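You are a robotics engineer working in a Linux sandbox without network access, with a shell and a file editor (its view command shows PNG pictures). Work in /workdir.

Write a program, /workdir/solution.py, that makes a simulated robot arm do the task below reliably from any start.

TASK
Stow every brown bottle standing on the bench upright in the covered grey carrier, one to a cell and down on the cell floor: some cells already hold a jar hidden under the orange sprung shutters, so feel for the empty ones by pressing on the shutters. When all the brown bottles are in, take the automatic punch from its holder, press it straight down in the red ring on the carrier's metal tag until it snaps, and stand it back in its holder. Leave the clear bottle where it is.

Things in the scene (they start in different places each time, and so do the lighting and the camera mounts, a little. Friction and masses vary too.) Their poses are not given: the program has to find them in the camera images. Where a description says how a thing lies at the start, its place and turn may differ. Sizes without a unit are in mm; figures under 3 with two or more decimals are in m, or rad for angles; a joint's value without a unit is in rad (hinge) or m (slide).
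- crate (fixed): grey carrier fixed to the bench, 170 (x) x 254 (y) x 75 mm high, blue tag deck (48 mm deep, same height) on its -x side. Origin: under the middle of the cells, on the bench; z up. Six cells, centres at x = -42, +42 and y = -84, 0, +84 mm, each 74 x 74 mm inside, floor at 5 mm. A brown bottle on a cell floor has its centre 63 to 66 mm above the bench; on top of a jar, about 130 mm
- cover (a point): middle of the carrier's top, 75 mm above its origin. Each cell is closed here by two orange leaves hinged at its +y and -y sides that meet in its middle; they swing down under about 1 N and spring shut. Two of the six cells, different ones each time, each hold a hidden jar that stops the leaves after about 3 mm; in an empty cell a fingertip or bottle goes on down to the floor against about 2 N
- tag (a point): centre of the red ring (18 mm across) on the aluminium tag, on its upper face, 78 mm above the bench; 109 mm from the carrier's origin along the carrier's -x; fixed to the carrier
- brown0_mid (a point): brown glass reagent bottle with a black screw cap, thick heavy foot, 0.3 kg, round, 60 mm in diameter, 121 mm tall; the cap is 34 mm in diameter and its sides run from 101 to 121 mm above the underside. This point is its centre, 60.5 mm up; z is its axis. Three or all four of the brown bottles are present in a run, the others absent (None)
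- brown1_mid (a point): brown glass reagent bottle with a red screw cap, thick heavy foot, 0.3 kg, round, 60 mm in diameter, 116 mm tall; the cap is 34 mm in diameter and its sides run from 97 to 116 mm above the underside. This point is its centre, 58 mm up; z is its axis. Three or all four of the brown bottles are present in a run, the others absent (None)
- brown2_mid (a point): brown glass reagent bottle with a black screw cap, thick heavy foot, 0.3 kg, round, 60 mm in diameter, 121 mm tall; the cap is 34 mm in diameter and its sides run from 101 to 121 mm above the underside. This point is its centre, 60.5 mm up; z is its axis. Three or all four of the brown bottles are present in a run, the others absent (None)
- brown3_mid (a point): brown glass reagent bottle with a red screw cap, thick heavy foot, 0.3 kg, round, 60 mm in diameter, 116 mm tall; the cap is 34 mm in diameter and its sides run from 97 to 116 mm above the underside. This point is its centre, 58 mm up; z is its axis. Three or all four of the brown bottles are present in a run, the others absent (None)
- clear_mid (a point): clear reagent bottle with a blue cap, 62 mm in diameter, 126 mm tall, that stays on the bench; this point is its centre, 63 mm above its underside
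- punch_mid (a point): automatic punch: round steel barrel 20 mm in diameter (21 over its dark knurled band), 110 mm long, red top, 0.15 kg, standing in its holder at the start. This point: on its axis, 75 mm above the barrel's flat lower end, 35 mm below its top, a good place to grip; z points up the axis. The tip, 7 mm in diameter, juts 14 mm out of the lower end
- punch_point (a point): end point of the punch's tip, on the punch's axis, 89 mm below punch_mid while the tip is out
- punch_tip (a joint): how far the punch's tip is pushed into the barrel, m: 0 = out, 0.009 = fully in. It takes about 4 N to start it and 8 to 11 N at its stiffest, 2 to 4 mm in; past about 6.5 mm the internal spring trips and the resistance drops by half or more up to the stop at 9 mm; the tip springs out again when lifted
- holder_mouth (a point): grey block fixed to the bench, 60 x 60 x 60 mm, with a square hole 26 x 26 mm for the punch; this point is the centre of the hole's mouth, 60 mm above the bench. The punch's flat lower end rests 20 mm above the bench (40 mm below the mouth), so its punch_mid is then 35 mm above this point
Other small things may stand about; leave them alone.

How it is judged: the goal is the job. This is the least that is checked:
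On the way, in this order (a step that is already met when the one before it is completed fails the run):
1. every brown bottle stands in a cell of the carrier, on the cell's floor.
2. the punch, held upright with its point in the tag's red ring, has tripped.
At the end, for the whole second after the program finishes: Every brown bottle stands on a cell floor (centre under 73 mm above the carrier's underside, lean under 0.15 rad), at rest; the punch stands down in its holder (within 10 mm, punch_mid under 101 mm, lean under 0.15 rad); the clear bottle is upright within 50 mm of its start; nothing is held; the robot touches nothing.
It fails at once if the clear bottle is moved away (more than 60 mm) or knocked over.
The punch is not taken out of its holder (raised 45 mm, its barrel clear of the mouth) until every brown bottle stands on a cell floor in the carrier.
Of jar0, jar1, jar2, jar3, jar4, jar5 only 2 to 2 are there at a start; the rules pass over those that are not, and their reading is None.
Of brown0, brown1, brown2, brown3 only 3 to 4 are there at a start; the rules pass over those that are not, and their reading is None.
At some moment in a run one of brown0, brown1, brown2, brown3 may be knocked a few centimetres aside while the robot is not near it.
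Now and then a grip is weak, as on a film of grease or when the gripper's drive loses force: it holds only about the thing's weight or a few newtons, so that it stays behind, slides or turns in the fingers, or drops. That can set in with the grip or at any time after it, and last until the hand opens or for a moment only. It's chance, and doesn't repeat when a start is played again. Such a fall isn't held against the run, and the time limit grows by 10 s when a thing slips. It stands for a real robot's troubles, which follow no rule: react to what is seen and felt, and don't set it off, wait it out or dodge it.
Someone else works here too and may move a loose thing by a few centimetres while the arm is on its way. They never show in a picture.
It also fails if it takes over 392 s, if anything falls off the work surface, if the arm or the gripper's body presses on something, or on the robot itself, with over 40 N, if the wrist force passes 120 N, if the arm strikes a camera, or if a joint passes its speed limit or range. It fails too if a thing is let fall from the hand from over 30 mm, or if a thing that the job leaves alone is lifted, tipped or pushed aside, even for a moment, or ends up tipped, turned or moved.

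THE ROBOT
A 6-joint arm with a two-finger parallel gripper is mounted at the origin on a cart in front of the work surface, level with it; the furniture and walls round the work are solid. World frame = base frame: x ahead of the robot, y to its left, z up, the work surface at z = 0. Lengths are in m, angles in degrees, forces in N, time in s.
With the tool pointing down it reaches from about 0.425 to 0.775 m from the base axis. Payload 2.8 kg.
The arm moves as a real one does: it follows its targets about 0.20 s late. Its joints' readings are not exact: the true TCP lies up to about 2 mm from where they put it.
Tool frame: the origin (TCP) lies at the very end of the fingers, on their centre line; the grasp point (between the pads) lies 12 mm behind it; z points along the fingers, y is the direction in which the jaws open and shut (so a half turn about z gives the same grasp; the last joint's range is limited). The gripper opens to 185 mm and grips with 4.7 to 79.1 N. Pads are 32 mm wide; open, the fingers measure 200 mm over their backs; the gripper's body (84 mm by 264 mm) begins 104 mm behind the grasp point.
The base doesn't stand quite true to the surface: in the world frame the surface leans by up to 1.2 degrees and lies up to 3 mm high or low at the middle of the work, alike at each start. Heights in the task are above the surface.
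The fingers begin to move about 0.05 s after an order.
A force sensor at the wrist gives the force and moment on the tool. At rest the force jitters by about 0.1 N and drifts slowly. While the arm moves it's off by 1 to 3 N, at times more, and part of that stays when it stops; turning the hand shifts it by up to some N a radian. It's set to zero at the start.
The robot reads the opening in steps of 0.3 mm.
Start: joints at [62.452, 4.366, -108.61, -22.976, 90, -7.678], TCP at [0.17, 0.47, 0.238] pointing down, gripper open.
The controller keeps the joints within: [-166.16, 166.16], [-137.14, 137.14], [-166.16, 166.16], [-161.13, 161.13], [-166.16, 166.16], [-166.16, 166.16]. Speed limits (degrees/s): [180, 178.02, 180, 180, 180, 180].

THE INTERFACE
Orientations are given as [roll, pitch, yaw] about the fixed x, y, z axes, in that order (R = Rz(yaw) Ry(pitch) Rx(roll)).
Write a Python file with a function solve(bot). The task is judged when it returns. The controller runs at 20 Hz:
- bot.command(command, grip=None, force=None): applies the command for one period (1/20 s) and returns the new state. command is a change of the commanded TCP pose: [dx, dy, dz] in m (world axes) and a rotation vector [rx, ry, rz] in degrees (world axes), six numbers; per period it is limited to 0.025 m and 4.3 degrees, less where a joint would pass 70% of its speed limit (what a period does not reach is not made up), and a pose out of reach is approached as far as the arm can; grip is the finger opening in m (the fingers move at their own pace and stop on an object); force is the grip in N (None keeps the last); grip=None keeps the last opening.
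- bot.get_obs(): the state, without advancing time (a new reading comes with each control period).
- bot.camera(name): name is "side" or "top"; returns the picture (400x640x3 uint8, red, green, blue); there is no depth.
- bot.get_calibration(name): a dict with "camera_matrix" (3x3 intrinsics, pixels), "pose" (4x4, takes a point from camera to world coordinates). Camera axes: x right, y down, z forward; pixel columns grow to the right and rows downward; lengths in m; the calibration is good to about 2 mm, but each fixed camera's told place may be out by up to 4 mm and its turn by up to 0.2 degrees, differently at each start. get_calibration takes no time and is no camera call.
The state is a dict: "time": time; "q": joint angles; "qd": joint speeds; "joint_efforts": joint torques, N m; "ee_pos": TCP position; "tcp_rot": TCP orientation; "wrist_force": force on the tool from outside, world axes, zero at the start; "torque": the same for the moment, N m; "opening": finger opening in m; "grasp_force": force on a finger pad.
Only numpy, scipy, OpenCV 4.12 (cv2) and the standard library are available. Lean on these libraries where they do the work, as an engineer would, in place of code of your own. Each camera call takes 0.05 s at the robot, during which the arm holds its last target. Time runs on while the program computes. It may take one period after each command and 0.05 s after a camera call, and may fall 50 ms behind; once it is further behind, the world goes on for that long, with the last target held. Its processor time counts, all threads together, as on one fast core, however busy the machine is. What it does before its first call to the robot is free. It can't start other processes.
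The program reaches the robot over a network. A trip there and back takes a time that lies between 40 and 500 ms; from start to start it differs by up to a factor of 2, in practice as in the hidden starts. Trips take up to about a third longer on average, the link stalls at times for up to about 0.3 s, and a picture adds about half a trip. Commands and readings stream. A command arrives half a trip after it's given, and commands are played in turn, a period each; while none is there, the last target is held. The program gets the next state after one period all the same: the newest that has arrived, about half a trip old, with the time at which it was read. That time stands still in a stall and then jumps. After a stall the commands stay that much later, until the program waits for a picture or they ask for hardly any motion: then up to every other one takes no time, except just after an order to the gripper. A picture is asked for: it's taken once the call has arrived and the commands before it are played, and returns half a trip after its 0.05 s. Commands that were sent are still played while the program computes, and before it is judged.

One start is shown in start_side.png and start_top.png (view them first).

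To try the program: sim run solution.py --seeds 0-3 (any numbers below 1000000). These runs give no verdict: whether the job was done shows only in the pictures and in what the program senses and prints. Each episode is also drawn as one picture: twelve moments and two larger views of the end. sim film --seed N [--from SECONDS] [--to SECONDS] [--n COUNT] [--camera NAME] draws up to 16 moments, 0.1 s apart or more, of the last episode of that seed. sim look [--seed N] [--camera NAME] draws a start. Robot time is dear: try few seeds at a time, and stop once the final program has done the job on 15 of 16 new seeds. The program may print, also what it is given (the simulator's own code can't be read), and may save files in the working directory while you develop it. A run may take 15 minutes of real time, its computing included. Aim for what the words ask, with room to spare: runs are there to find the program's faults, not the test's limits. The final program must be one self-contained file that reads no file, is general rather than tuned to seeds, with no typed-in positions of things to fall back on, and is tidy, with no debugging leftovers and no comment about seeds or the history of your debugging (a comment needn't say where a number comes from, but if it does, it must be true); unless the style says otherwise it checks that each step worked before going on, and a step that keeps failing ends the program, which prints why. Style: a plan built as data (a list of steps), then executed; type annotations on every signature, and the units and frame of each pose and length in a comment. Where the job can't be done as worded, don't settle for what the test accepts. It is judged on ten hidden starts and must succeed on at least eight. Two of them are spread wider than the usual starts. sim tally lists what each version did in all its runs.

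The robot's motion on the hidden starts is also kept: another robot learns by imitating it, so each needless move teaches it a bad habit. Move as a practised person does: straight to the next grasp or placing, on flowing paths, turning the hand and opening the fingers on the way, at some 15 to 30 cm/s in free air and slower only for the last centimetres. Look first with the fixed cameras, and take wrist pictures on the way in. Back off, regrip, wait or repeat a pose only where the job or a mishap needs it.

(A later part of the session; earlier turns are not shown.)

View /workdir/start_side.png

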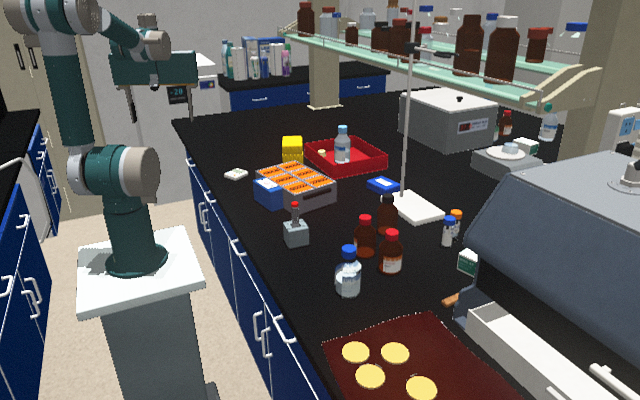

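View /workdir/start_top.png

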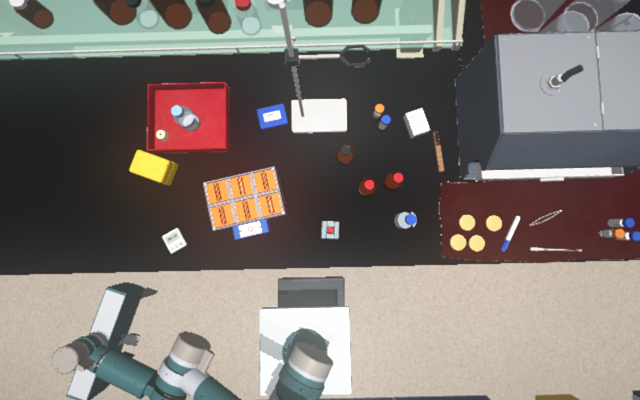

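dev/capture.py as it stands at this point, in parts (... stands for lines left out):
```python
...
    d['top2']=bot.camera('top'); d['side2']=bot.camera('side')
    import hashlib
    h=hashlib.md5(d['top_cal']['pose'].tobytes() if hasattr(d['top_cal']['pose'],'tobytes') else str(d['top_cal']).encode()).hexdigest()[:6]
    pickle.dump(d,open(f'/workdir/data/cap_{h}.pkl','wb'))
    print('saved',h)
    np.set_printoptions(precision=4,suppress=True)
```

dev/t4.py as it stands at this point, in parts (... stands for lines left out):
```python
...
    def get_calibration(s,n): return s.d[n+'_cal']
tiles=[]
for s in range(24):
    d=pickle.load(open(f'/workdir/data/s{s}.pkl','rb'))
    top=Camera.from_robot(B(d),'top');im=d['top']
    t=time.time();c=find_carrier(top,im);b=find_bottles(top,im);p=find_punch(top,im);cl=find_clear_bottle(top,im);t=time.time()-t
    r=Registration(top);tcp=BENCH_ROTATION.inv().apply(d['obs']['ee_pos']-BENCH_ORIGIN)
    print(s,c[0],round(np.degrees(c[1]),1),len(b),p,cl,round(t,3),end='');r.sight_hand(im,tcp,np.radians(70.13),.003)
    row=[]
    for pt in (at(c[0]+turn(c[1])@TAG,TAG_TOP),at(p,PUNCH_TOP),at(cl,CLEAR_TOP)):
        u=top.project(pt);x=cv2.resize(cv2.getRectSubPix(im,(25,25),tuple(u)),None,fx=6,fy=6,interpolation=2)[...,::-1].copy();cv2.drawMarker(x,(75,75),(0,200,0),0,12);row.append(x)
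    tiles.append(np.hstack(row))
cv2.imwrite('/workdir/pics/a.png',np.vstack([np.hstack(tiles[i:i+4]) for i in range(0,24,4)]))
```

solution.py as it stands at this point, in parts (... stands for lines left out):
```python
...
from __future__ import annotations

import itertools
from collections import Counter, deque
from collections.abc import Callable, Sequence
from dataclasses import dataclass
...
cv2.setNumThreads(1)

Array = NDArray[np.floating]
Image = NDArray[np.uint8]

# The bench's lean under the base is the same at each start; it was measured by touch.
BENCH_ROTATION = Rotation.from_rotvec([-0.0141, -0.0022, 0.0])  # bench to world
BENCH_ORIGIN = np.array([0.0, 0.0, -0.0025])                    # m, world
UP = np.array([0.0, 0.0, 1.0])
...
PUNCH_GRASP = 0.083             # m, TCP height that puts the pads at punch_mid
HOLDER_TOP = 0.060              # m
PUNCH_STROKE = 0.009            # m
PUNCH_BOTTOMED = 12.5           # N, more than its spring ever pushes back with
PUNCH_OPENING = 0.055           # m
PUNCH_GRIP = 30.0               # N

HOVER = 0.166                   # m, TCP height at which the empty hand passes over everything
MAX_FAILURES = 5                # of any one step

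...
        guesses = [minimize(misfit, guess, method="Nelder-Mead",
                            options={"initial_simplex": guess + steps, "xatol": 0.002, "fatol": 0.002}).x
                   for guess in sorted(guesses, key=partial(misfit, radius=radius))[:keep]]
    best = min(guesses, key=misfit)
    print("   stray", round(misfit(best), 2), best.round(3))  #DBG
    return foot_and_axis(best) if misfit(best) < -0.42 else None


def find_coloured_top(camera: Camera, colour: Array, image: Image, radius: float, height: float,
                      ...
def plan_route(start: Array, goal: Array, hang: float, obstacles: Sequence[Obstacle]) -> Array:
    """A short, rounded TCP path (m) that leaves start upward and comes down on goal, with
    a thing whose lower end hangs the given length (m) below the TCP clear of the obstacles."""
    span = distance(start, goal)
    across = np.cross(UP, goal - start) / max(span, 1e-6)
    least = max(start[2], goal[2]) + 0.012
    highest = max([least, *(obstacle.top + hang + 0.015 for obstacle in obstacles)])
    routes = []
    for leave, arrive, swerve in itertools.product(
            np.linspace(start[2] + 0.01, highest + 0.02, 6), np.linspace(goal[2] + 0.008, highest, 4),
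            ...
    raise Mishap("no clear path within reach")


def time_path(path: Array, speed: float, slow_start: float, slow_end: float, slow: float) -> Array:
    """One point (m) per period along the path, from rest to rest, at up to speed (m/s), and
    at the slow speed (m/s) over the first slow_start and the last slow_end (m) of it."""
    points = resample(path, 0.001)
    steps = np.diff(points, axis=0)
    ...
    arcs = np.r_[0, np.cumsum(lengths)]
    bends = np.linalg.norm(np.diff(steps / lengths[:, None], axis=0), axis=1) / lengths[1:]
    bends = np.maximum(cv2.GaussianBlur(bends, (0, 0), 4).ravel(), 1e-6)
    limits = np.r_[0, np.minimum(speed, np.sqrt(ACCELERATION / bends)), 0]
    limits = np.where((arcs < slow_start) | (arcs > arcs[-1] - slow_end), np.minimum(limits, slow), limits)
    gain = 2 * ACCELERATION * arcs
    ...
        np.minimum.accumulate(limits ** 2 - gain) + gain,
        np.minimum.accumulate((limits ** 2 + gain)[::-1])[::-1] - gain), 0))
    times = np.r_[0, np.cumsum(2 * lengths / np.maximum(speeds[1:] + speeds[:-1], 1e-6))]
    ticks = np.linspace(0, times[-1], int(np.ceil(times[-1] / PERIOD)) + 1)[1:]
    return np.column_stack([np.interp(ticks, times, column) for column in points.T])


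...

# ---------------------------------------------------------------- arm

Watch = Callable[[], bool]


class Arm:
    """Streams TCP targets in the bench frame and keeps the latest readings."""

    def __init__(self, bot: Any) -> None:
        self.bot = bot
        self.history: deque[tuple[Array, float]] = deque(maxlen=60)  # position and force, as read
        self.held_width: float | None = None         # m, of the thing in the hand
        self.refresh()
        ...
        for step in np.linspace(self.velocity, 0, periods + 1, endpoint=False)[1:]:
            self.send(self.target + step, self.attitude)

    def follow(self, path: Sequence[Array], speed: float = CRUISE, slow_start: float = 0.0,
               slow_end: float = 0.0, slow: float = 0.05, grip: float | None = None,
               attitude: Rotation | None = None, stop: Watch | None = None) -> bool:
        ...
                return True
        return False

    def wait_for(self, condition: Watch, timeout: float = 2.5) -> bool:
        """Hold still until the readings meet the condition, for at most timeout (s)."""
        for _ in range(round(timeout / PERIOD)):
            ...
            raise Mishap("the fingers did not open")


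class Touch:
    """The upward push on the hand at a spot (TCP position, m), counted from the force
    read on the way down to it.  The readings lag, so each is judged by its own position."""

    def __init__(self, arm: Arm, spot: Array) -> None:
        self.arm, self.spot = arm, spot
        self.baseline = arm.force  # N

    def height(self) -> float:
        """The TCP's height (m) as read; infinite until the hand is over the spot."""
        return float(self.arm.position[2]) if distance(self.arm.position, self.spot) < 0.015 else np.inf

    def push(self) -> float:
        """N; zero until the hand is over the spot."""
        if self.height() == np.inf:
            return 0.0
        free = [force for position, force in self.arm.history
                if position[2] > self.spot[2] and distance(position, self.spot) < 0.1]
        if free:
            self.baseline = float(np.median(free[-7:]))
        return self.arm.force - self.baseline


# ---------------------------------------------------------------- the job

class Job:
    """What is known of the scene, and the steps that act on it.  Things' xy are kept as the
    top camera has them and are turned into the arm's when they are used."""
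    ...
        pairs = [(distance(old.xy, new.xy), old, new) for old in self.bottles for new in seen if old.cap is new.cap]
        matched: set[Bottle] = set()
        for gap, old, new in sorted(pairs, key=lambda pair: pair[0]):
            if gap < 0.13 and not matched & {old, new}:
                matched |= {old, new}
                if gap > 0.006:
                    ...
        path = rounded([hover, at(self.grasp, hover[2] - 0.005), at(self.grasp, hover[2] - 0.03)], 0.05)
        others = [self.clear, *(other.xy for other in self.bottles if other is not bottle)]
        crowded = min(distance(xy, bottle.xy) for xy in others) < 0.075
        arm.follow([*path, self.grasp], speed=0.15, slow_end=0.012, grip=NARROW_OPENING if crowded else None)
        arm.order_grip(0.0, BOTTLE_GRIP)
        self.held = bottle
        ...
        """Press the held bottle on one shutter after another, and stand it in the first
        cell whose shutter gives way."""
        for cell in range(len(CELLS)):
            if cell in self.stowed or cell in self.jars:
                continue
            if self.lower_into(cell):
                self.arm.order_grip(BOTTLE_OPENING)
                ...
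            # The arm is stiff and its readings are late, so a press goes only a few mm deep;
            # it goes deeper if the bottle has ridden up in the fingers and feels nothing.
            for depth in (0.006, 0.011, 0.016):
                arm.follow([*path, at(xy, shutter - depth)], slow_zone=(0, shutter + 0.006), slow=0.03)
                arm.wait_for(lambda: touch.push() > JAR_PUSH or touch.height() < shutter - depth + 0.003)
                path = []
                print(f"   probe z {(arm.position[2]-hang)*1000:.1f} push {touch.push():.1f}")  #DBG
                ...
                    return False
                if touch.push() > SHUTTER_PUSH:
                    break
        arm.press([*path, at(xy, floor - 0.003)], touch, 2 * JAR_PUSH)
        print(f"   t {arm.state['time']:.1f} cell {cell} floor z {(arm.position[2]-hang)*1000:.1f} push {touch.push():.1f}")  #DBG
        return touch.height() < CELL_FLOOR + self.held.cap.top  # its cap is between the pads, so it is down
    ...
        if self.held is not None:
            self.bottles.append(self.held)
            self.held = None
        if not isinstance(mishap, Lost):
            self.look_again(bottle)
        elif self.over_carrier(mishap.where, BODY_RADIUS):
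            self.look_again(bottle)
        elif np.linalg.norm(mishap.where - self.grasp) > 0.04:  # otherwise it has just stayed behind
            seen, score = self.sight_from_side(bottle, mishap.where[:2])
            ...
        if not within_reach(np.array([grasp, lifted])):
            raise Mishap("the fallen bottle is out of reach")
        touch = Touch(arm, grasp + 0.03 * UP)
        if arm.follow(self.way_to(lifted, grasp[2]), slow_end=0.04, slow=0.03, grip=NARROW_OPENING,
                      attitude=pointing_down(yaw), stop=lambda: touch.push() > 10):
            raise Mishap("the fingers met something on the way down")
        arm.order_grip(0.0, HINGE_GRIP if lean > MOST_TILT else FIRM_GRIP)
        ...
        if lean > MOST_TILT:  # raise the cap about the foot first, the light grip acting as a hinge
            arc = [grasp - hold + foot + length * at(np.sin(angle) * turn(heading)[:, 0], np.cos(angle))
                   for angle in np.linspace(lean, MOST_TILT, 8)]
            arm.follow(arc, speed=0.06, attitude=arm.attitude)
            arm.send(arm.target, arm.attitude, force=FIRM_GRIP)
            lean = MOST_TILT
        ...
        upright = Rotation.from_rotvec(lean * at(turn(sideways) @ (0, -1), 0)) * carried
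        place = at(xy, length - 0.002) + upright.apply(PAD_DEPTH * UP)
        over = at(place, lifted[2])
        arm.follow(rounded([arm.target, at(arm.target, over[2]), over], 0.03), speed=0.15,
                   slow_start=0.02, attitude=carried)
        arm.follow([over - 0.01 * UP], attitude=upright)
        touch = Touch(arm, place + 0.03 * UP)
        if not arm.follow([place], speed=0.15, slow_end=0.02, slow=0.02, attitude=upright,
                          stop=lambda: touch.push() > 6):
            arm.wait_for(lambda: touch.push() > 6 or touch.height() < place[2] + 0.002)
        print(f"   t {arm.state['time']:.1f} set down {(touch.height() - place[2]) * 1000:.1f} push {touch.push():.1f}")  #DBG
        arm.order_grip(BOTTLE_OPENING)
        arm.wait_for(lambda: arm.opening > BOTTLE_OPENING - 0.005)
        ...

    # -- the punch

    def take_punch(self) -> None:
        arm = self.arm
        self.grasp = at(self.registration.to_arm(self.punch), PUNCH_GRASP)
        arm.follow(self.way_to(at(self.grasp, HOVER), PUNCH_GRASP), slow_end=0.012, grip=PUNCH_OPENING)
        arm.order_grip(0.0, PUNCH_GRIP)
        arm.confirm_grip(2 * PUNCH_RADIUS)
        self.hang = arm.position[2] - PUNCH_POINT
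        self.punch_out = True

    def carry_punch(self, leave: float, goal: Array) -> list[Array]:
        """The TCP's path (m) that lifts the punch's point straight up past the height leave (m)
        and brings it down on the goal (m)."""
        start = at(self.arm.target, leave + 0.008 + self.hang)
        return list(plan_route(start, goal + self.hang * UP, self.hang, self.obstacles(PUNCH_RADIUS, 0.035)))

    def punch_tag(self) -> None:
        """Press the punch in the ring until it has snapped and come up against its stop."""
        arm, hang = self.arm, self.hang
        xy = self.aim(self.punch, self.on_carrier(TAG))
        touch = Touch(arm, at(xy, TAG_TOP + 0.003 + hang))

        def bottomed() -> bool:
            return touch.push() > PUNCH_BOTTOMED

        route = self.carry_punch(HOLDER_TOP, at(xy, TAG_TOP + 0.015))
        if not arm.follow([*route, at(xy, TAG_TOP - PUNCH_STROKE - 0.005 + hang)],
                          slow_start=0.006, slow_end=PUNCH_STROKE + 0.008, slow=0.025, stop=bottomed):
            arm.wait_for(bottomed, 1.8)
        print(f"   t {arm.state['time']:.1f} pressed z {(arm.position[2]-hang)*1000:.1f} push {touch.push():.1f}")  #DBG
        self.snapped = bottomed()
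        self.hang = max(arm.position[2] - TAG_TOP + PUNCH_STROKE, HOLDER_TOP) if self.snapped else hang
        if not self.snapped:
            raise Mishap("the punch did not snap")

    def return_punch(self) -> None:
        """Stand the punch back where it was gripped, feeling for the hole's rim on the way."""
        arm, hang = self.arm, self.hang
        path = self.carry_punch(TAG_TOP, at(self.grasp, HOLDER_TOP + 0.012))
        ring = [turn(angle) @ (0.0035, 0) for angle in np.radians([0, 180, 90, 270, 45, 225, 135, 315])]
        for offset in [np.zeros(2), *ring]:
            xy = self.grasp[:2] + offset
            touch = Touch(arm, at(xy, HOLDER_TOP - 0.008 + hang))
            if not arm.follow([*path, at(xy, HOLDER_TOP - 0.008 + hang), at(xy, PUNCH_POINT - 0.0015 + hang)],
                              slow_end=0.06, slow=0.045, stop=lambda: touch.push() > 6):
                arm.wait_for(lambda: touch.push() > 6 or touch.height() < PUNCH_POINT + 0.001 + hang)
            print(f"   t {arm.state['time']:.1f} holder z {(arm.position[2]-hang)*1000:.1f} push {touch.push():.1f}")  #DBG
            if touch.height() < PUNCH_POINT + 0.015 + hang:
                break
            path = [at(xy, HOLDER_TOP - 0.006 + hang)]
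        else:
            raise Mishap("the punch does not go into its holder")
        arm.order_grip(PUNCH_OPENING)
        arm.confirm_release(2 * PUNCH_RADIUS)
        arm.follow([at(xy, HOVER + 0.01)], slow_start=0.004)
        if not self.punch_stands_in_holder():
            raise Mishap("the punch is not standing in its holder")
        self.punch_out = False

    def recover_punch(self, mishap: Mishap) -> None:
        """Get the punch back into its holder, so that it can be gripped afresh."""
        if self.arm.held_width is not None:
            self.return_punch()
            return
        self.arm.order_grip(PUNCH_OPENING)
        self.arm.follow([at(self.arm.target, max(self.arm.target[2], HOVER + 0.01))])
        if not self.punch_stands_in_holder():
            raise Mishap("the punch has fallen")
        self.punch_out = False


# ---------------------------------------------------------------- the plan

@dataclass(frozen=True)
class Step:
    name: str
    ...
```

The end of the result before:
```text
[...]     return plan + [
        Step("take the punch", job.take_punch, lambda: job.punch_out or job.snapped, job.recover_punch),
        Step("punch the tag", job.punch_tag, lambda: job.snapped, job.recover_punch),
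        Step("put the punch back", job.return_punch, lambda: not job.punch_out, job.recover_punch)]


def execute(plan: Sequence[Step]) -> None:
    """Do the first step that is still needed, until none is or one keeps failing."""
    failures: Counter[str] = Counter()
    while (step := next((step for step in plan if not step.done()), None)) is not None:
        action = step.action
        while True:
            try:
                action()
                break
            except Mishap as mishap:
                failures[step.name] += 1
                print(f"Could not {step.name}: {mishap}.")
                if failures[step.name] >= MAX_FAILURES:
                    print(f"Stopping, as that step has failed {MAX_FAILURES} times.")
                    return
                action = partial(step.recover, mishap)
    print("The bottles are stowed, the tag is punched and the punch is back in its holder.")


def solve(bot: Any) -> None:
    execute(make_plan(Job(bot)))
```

```bash
cd /workdir; python3 - <<'E'
exec(open('/workdir/dev/ed.py').read())
rep("Image = NDArray[np.uint8]\n","Image = NDArray[np.uint8]\nPace = Sequence[tuple[float, float]]  # (m before the end of a move, m/s allowed within that)\nWatch = Callable[[], bool]\n")
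rep("Watch = Callable[[], bool]\n\n\nclass Arm","class Arm")
rep("HOVER = 0.166 ",'''# How moves slow down toward their end.
TO_GRIP: Pace = ((0.012, 0.05), (0.07, 0.15))
ONTO_SHUTTER: Pace = ((0.012, 0.03),)
INTO_CELL: Pace = ((0.006, 0.03), (0.058, 0.09), (0.078, 0.035))
ONTO_TAG: Pace = ((0.018, 0.025),)
INTO_HOLDER: Pace = ((0.005, 0.03), (0.034, 0.08), (0.056, 0.045))
GENTLY: Pace = ((0.035, 0.03), (0.2, 0.12))

HOVER = 0.166 ''')
rep("from collections import Counter, deque","from collections import Counter")
rep('''def time_path(path: Array, speed: float, slow_start: float, slow_end: float, slow: float) -> Array:
    """One point (m) per period along the path, from rest to rest, at up to speed (m/s), and
    at the slow speed (m/s) over the first slow_start and the last slow_end (m) of it."""''','''def time_path(path: Array, pace: Pace) -> Array:
    """One point (m) per period along the path, from rest to rest, easing off in the bends."""''')
between("    limits = np.r_[0, np.minimum(speed","    gain = ",'''    limits = np.minimum(CRUISE, np.sqrt(ACCELERATION / bends))
    for length, speed in reversed(pace):
        near_end = arcs[1:-1] > arcs[-1] - length
        limits[near_end] = np.minimum(speed, np.sqrt(ACCELERATION / bends[near_end]))
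    limits = np.r_[0, limits, 0]
''')
rep("int(np.ceil(times[-1] / PERIOD)) + 1)[1:]\n    return","int(np.ceil(times[-1] / PERIOD)) + 1)\n    return")
rep('''    span = distance(start, goal)
    across = np.cross(UP, goal - start) / max(span, 1e-6)
    least = max(start[2], goal[2]) + 0.012
    highest = max([least, *(obstacle.top + hang + 0.015 for obstacle in obstacles)])
''','''    across = np.cross(UP, goal - start) / max(distance(start, goal), 1e-6)
    highest = max(start[2], goal[2], *(obstacle.top + hang for obstacle in obstacles)) + 0.015
''')
rep("self.history: deque[tuple[Array, float]] = deque(maxlen=60)  # position and force, as read","self.history: list[tuple[Array, float]] = []  # position (m) and upward force (N), as read")
between("    def follow(","    def wait_for",'''    def follow(self, path: Sequence[Array], pace: Pace = (), grip: float | None = None,
               attitude: Rotation | None = None, stop: Watch | None = None) -> bool:
        """Move from the present target through the points (m), and on the way set the opening
        to grip (m) and turn to the attitude: by default down, with the jaws across the line
        from the base.  Returns whether stop() cut the move short."""
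        points = time_path(np.vstack([self.target, *path]), pace)
        final = pointing_down(azimuth(points[-1])) if attitude is None else attitude
        level = np.r_[0, np.cumsum(np.linalg.norm(np.diff(points[:, :2], axis=0), axis=1))]
        turned = level / level[-1] if level[-1] > 0.05 else (1 - np.cos(np.linspace(0, np.pi, len(points)))) / 2
        # A move that would turn the hand too fast is slowed down as a whole.
        rate = np.diff(turned).max() * (final * self.attitude.inv()).magnitude() / PERIOD
        periods = len(points) - 1
        ticks = np.linspace(0, periods, int(np.ceil(periods * max(1.0, rate / TURN_RATE))) + 1)[1:]
        *columns, turned = (np.interp(ticks, np.arange(periods + 1), column) for column in (*points.T, turned))
        attitudes = Slerp([0, 1], Rotation.concatenate([self.attitude, final]))(turned)
        for i, point in enumerate(np.column_stack(columns)):
            self.send(point, attitudes[i], grip if i == 0 else None)
            if stop is not None and stop():
                return True
        return False

    def lower(self, path: Sequence[Array], pace: Pace, touch: Touch, limit: float, short: float,
              attitude: Rotation | None = None) -> None:
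        """Follow a path (m) that ends downward until the push passes limit (N), or until the
        readings show the hand less than short (m) above the path's end."""
        if not self.follow(path, pace, attitude=attitude, stop=lambda: touch.push() > limit):
            self.wait_for(lambda: touch.push() > limit or touch.height() < path[-1][2] + short)

''')
between("class Touch","\n\n# ---------------------------------------------------------------- the job",'''class Touch:
    """What the hand feels as it comes down past a spot (TCP position, m).  The readings lag
    the commands, so each is judged by the position that was read with it."""

    def __init__(self, arm: Arm, spot: Array) -> None:
        self.arm, self.spot, self.since = arm, spot, len(arm.history)

    def _free_forces(self) -> list[float]:
        return [force for position, force in self.arm.history[self.since:]
                if position[2] > self.spot[2] and distance(position, self.spot) < 0.1]

    def height(self) -> float:
        """The TCP's height (m) as read; infinite until the hand has come over the spot."""
        there = distance(self.arm.position, self.spot) < 0.015 and self._free_forces()
        return float(self.arm.position[2]) if there else np.inf

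    def push(self) -> float:
        """The upward force (N) over that read just above the spot; zero until the hand is there."""
        return self.arm.force - float(np.median(self._free_forces()[-7:])) if self.height() < np.inf else 0.0
''')
rep("if gap < 0.13 and","if gap < 0.2 and")
rep("arm.follow([*path, self.grasp], speed=0.15, slow_end=0.012, grip","arm.follow([*path, self.grasp], TO_GRIP, grip")
rep('''            if cell in self.stowed or cell in self.jars:
''','''            over = at(self.on_carrier(CELLS[cell]), TAG_TOP + 0.02 + self.hang)
            if cell in self.stowed or cell in self.jars or not within_reach(over[None]):
''')
rep("arm.follow([*path, at(xy, shutter - depth)], slow_zone=(0, shutter + 0.006), slow=0.03)\n                arm.wait_for(lambda: touch.push() > JAR_PUSH or touch.height() < shutter - depth + 0.003)",
    "arm.follow([*path, at(xy, shutter - depth)], ONTO_SHUTTER)\n                arm.wait_for(lambda: touch.push() > JAR_PUSH or touch.height() < shutter - depth + 0.003)")
rep("arm.press([*path, at(xy, floor - 0.003)], touch, 2 * JAR_PUSH)","arm.lower([*path, at(xy, floor - 0.003)], INTO_CELL, touch, 2 * JAR_PUSH, 0.005)")
rep('''        if not isinstance(mishap, Lost):
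            self.look_again(bottle)
        elif self.over_carrier(mishap.where, BODY_RADIUS):
''','''        if not isinstance(mishap, Lost) or self.over_carrier(mishap.where, BODY_RADIUS):
''')
rep("    best = min(guesses, key=misfit)\n","    best = min(guesses, key=misfit)\n    if any(distance(best, middle) < BODY_RADIUS for middle in known):\n        return None\n")
rep("slow_end=0.04, slow=0.03, grip=NARROW_OPENING,\n                      attitude=pointing_down(yaw), stop=lambda: touch.push() > 10):","GENTLY, NARROW_OPENING, pointing_down(yaw),\n                      stop=lambda: touch.push() > 10):")
rep("arm.follow(arc, speed=0.06, attitude=arm.attitude)","arm.follow(arc, [(np.inf, 0.06)], attitude=arm.attitude)")
rep("0.03), speed=0.15,\n                   slow_start=0.02, attitude=carried)","0.03), [(np.inf, 0.15)], attitude=carried)")
between("        touch = Touch(arm, place + 0.03","        print(f\"   t {arm.state['time']:.1f} set down","        touch = Touch(arm, place + 0.03 * UP)\n        arm.lower([place], GENTLY, touch, 6, 0.002, upright)\n")
between("    def take_punch","\n\n# ---------------------------------------------------------------- the plan",'''    def take_punch(self) -> None:
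        """Grip the punch in its holder."""
        arm = self.arm
        self.grasp = at(self.registration.to_arm(self.punch), PUNCH_GRASP)
        arm.follow(self.way_to(at(self.grasp, HOVER), PUNCH_GRASP), TO_GRIP, PUNCH_OPENING)
        arm.order_grip(0.0, PUNCH_GRIP)
        arm.confirm_grip(2 * PUNCH_RADIUS)
        self.hang = arm.position[2] - PUNCH_POINT
        self.punch_out = True

    def punch_route(self, leave: float, goal: Array) -> list[Array]:
        """The TCP's path (m) that lifts the punch's point straight up past the height leave (m)
        and brings it down on the goal (m)."""
        start = at(self.arm.target, leave + 0.008 + self.hang)
        return list(plan_route(start, goal + self.hang * UP, self.hang, self.obstacles(PUNCH_RADIUS, 0.035)))

    def punch_tag(self) -> None:
        """Press the punch in the ring until it has snapped and come up against its stop."""
        arm = self.arm
        xy = self.aim(self.punch, self.on_carrier(TAG))
        contact = TAG_TOP + self.hang  # m, TCP height
        touch = Touch(arm, at(xy, contact + 0.003))
        route = self.punch_route(HOLDER_TOP, at(xy, TAG_TOP + 0.015))
        arm.lower([*route, at(xy, contact - PUNCH_STROKE - 0.006)], ONTO_TAG, touch, PUNCH_BOTTOMED, 0.003)
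        print(f"   t {arm.state['time']:.1f} pressed z {(arm.position[2]-self.hang)*1000:.1f} push {touch.push():.1f}")  #DBG
        self.snapped = touch.push() > PUNCH_BOTTOMED
        # The punch may have slid in the fingers; the tag tells how far it hangs now.
        self.hang = min(arm.position[2] - TAG_TOP + PUNCH_STROKE * self.snapped, self.hang + 0.004)
        if not self.snapped:
            raise Mishap("the punch did not snap")

    def return_punch(self) -> None:
        """Stand the punch back where it was gripped, feeling round for the hole if its rim is met."""
        arm, hang = self.arm, self.hang
        path = self.punch_route(TAG_TOP, at(self.grasp, HOLDER_TOP + 0.012))
        ring = [turn(angle) @ (0.0035, 0) for angle in np.radians([0, 180, 90, 270, 45, 225, 135, 315])]
        for offset in [np.zeros(2), *ring]:
            xy = self.grasp[:2] + offset
            touch = Touch(arm, at(xy, HOLDER_TOP - 0.01 + hang))
            arm.lower([*path, at(xy, HOLDER_TOP - 0.003 + hang), at(xy, PUNCH_POINT - 0.001 + hang)],
                      INTO_HOLDER, touch, 6, 0.003)
            print(f"   t {arm.state['time']:.1f} holder z {(arm.position[2]-hang)*1000:.1f} push {touch.push():.1f}")  #DBG
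            if touch.height() < PUNCH_POINT + 0.015 + hang:
                break
            path = [at(xy, HOLDER_TOP - 0.003 + hang)]
        else:
            raise Mishap("the punch does not go into its holder")
        self.let_go_of_punch()

    def let_go_of_punch(self) -> None:
        """Open the hand, lift it clear, and check that the punch stands in its holder."""
        arm = self.arm
        arm.order_grip(PUNCH_OPENING)
        arm.confirm_release(2 * PUNCH_RADIUS)
        if arm.target[2] < HOVER:
            arm.follow([at(arm.target, HOVER + 0.01)])
        self.check_punch_in_holder()

    def recover_punch(self, mishap: Mishap) -> None:
        """Get the punch back into its holder, so that it can be gripped afresh."""
        if self.arm.held_width is None:
            self.let_go_of_punch()
        else:
            self.return_punch()
''')
rep("PUNCH_BOTTOMED = 12.5","PUNCH_BOTTOMED = 14.0")
save()
E
sed -i 's/r.sight_hand(im,tcp,np.radians(70.13),.003)/print()/' dev/t4.py
sim run dev/capture.py --seeds 100-139 > dev/cap.log; python3 - <<'E'
import re,os
t=open('/workdir/dev/cap.log').read()
for s,h in re.findall(r'seed (\d+):.*?saved (\w+)',t,re.S):
    os.rename(f'/workdir/data/cap_{h}.pkl',f'/workdir/data/s{s}.pkl')
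E
cat > dev/t8.py <<'E'
import pickle,sys,time,io,contextlib; sys.path.insert(0,'/workdir')
from solution import *
import solution
np.set_printoptions(precision=3,suppress=True,linewidth=200)
class B:
    def __init__(s,d,g=1): s.d=d;s.g=g
    def get_calibration(s,n): return {k:v.copy() for k,v in s.d[n+'_cal'].items()}
    def get_obs(s): return s.d['obs']
    def camera(s,n): return np.clip(s.d[n]*s.g,0,255).astype(np.uint8)
tiles=[];C=[];T=[]
for s in [*range(24),*range(100,140)]:
    d=pickle.load(open(f'/workdir/data/s{s}.pkl','rb'));r=[]
    for g in (1.,.7,1.25):
        j=Job(B(d,g))
        try:
            t=time.time()
            with contextlib.redirect_stdout(io.StringIO()): j.survey()
            T.append(time.time()-t)
        except Mishap: print(s,g,'FAIL',find_carrier(j.top,j.first_pictures[0]),find_punch(j.top,j.first_pictures[0]),find_clear_bottle(j.top,j.first_pictures[0]),len(j.bottles));continue
        r.append(j)
        if len(j.bottles)!=len(r[0].bottles) or max(distance(j.punch,r[0].punch),distance(j.clear,r[0].clear),distance(j.on_carrier(TAG),r[0].on_carrier(TAG)))>.002: print(s,g,'differs',len(j.bottles),len(r[0].bottles),distance(j.punch,r[0].punch),distance(j.clear,r[0].clear),distance(j.on_carrier(TAG),r[0].on_carrier(TAG)))
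    j=r[0];C.append([*j.carrier,np.degrees((j.carrier_yaw+np.pi)%(2*np.pi)-np.pi),max(np.linalg.norm(j.on_carrier(c)) for c in CELLS),np.linalg.norm(j.on_carrier(TAG)),np.linalg.norm(j.punch),min(np.linalg.norm(b.xy) for b in j.bottles),max(np.linalg.norm(b.xy) for b in j.bottles),min(b.xy[1] for b in j.bottles)])
    if s>=100:
        im=cv2.resize(d['top'][100:290,170:460,::-1],None,fx=1.25,fy=1.25).copy()
        P=lambda p:tuple(((j.top.project(p)-[170,100])*1.25).round().astype(int).tolist())
        for b in j.bottles: cv2.circle(im,P(at(b.xy,.11)),14,(0,255,0) if b.cap is RED_CAP else (255,255,0))
        cv2.circle(im,P(at(j.punch,.13)),8,(255,0,255));cv2.circle(im,P(at(j.clear,.12)),14,(0,255,255));cv2.circle(im,P(at(j.on_carrier(TAG),.078)),6,(0,120,0));cv2.putText(im,str(s),(2,230),0,.5,(0,0,255));tiles.append(im)
print(np.min(C,0),np.max(C,0),np.mean(T))
cv2.imwrite('/workdir/pics/a.png',np.vstack([np.hstack(tiles[i:i+5]) for i in range(0,40,5)]))
E
python3 dev/t8.py
```

View /workdir/pics/a.png

```text
14 0.7 differs 3 3 0.00011400696734934785 4.8460657424589126e-05 0.003440164606155215
21 0.7 FAIL (array([0.603, 0.186]), -0.18148771363005642) [ 0.592 -0.082] [ 0.486 -0.376] 2
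100 0.7 differs 3 4 8.850458410479839e-05 5.862286152275604e-05 7.944022265223446e-05
102 0.7 differs 3 4 6.890346212438422e-05 6.997057494217176e-05 0.00010200252445097728
122 0.7 FAIL (array([0.614, 0.159]), -0.12921711378135237) [ 0.46  -0.017] [ 0.597 -0.359] 2
133 0.7 differs 3 4 3.6261704185381044e-05 1.0848913046050221e-05 4.447014850048907e-05
138 0.7 FAIL (array([0.647, 0.175]), 0.19543588097803147) [ 0.445 -0.039] [ 0.579 -0.335] 1
139 0.7 FAIL (array([0.507, 0.147]), -0.18665036543893176) [ 0.491 -0.093] [ 0.498 -0.371] 2
[  0.486   0.067 -12.324   0.595   0.432   0.422   0.428   0.577  -0.455] [ 0.682  0.292 12.412  0.791  0.619  0.633  0.622  0.725 -0.24 ] 0.08057624482093974
```

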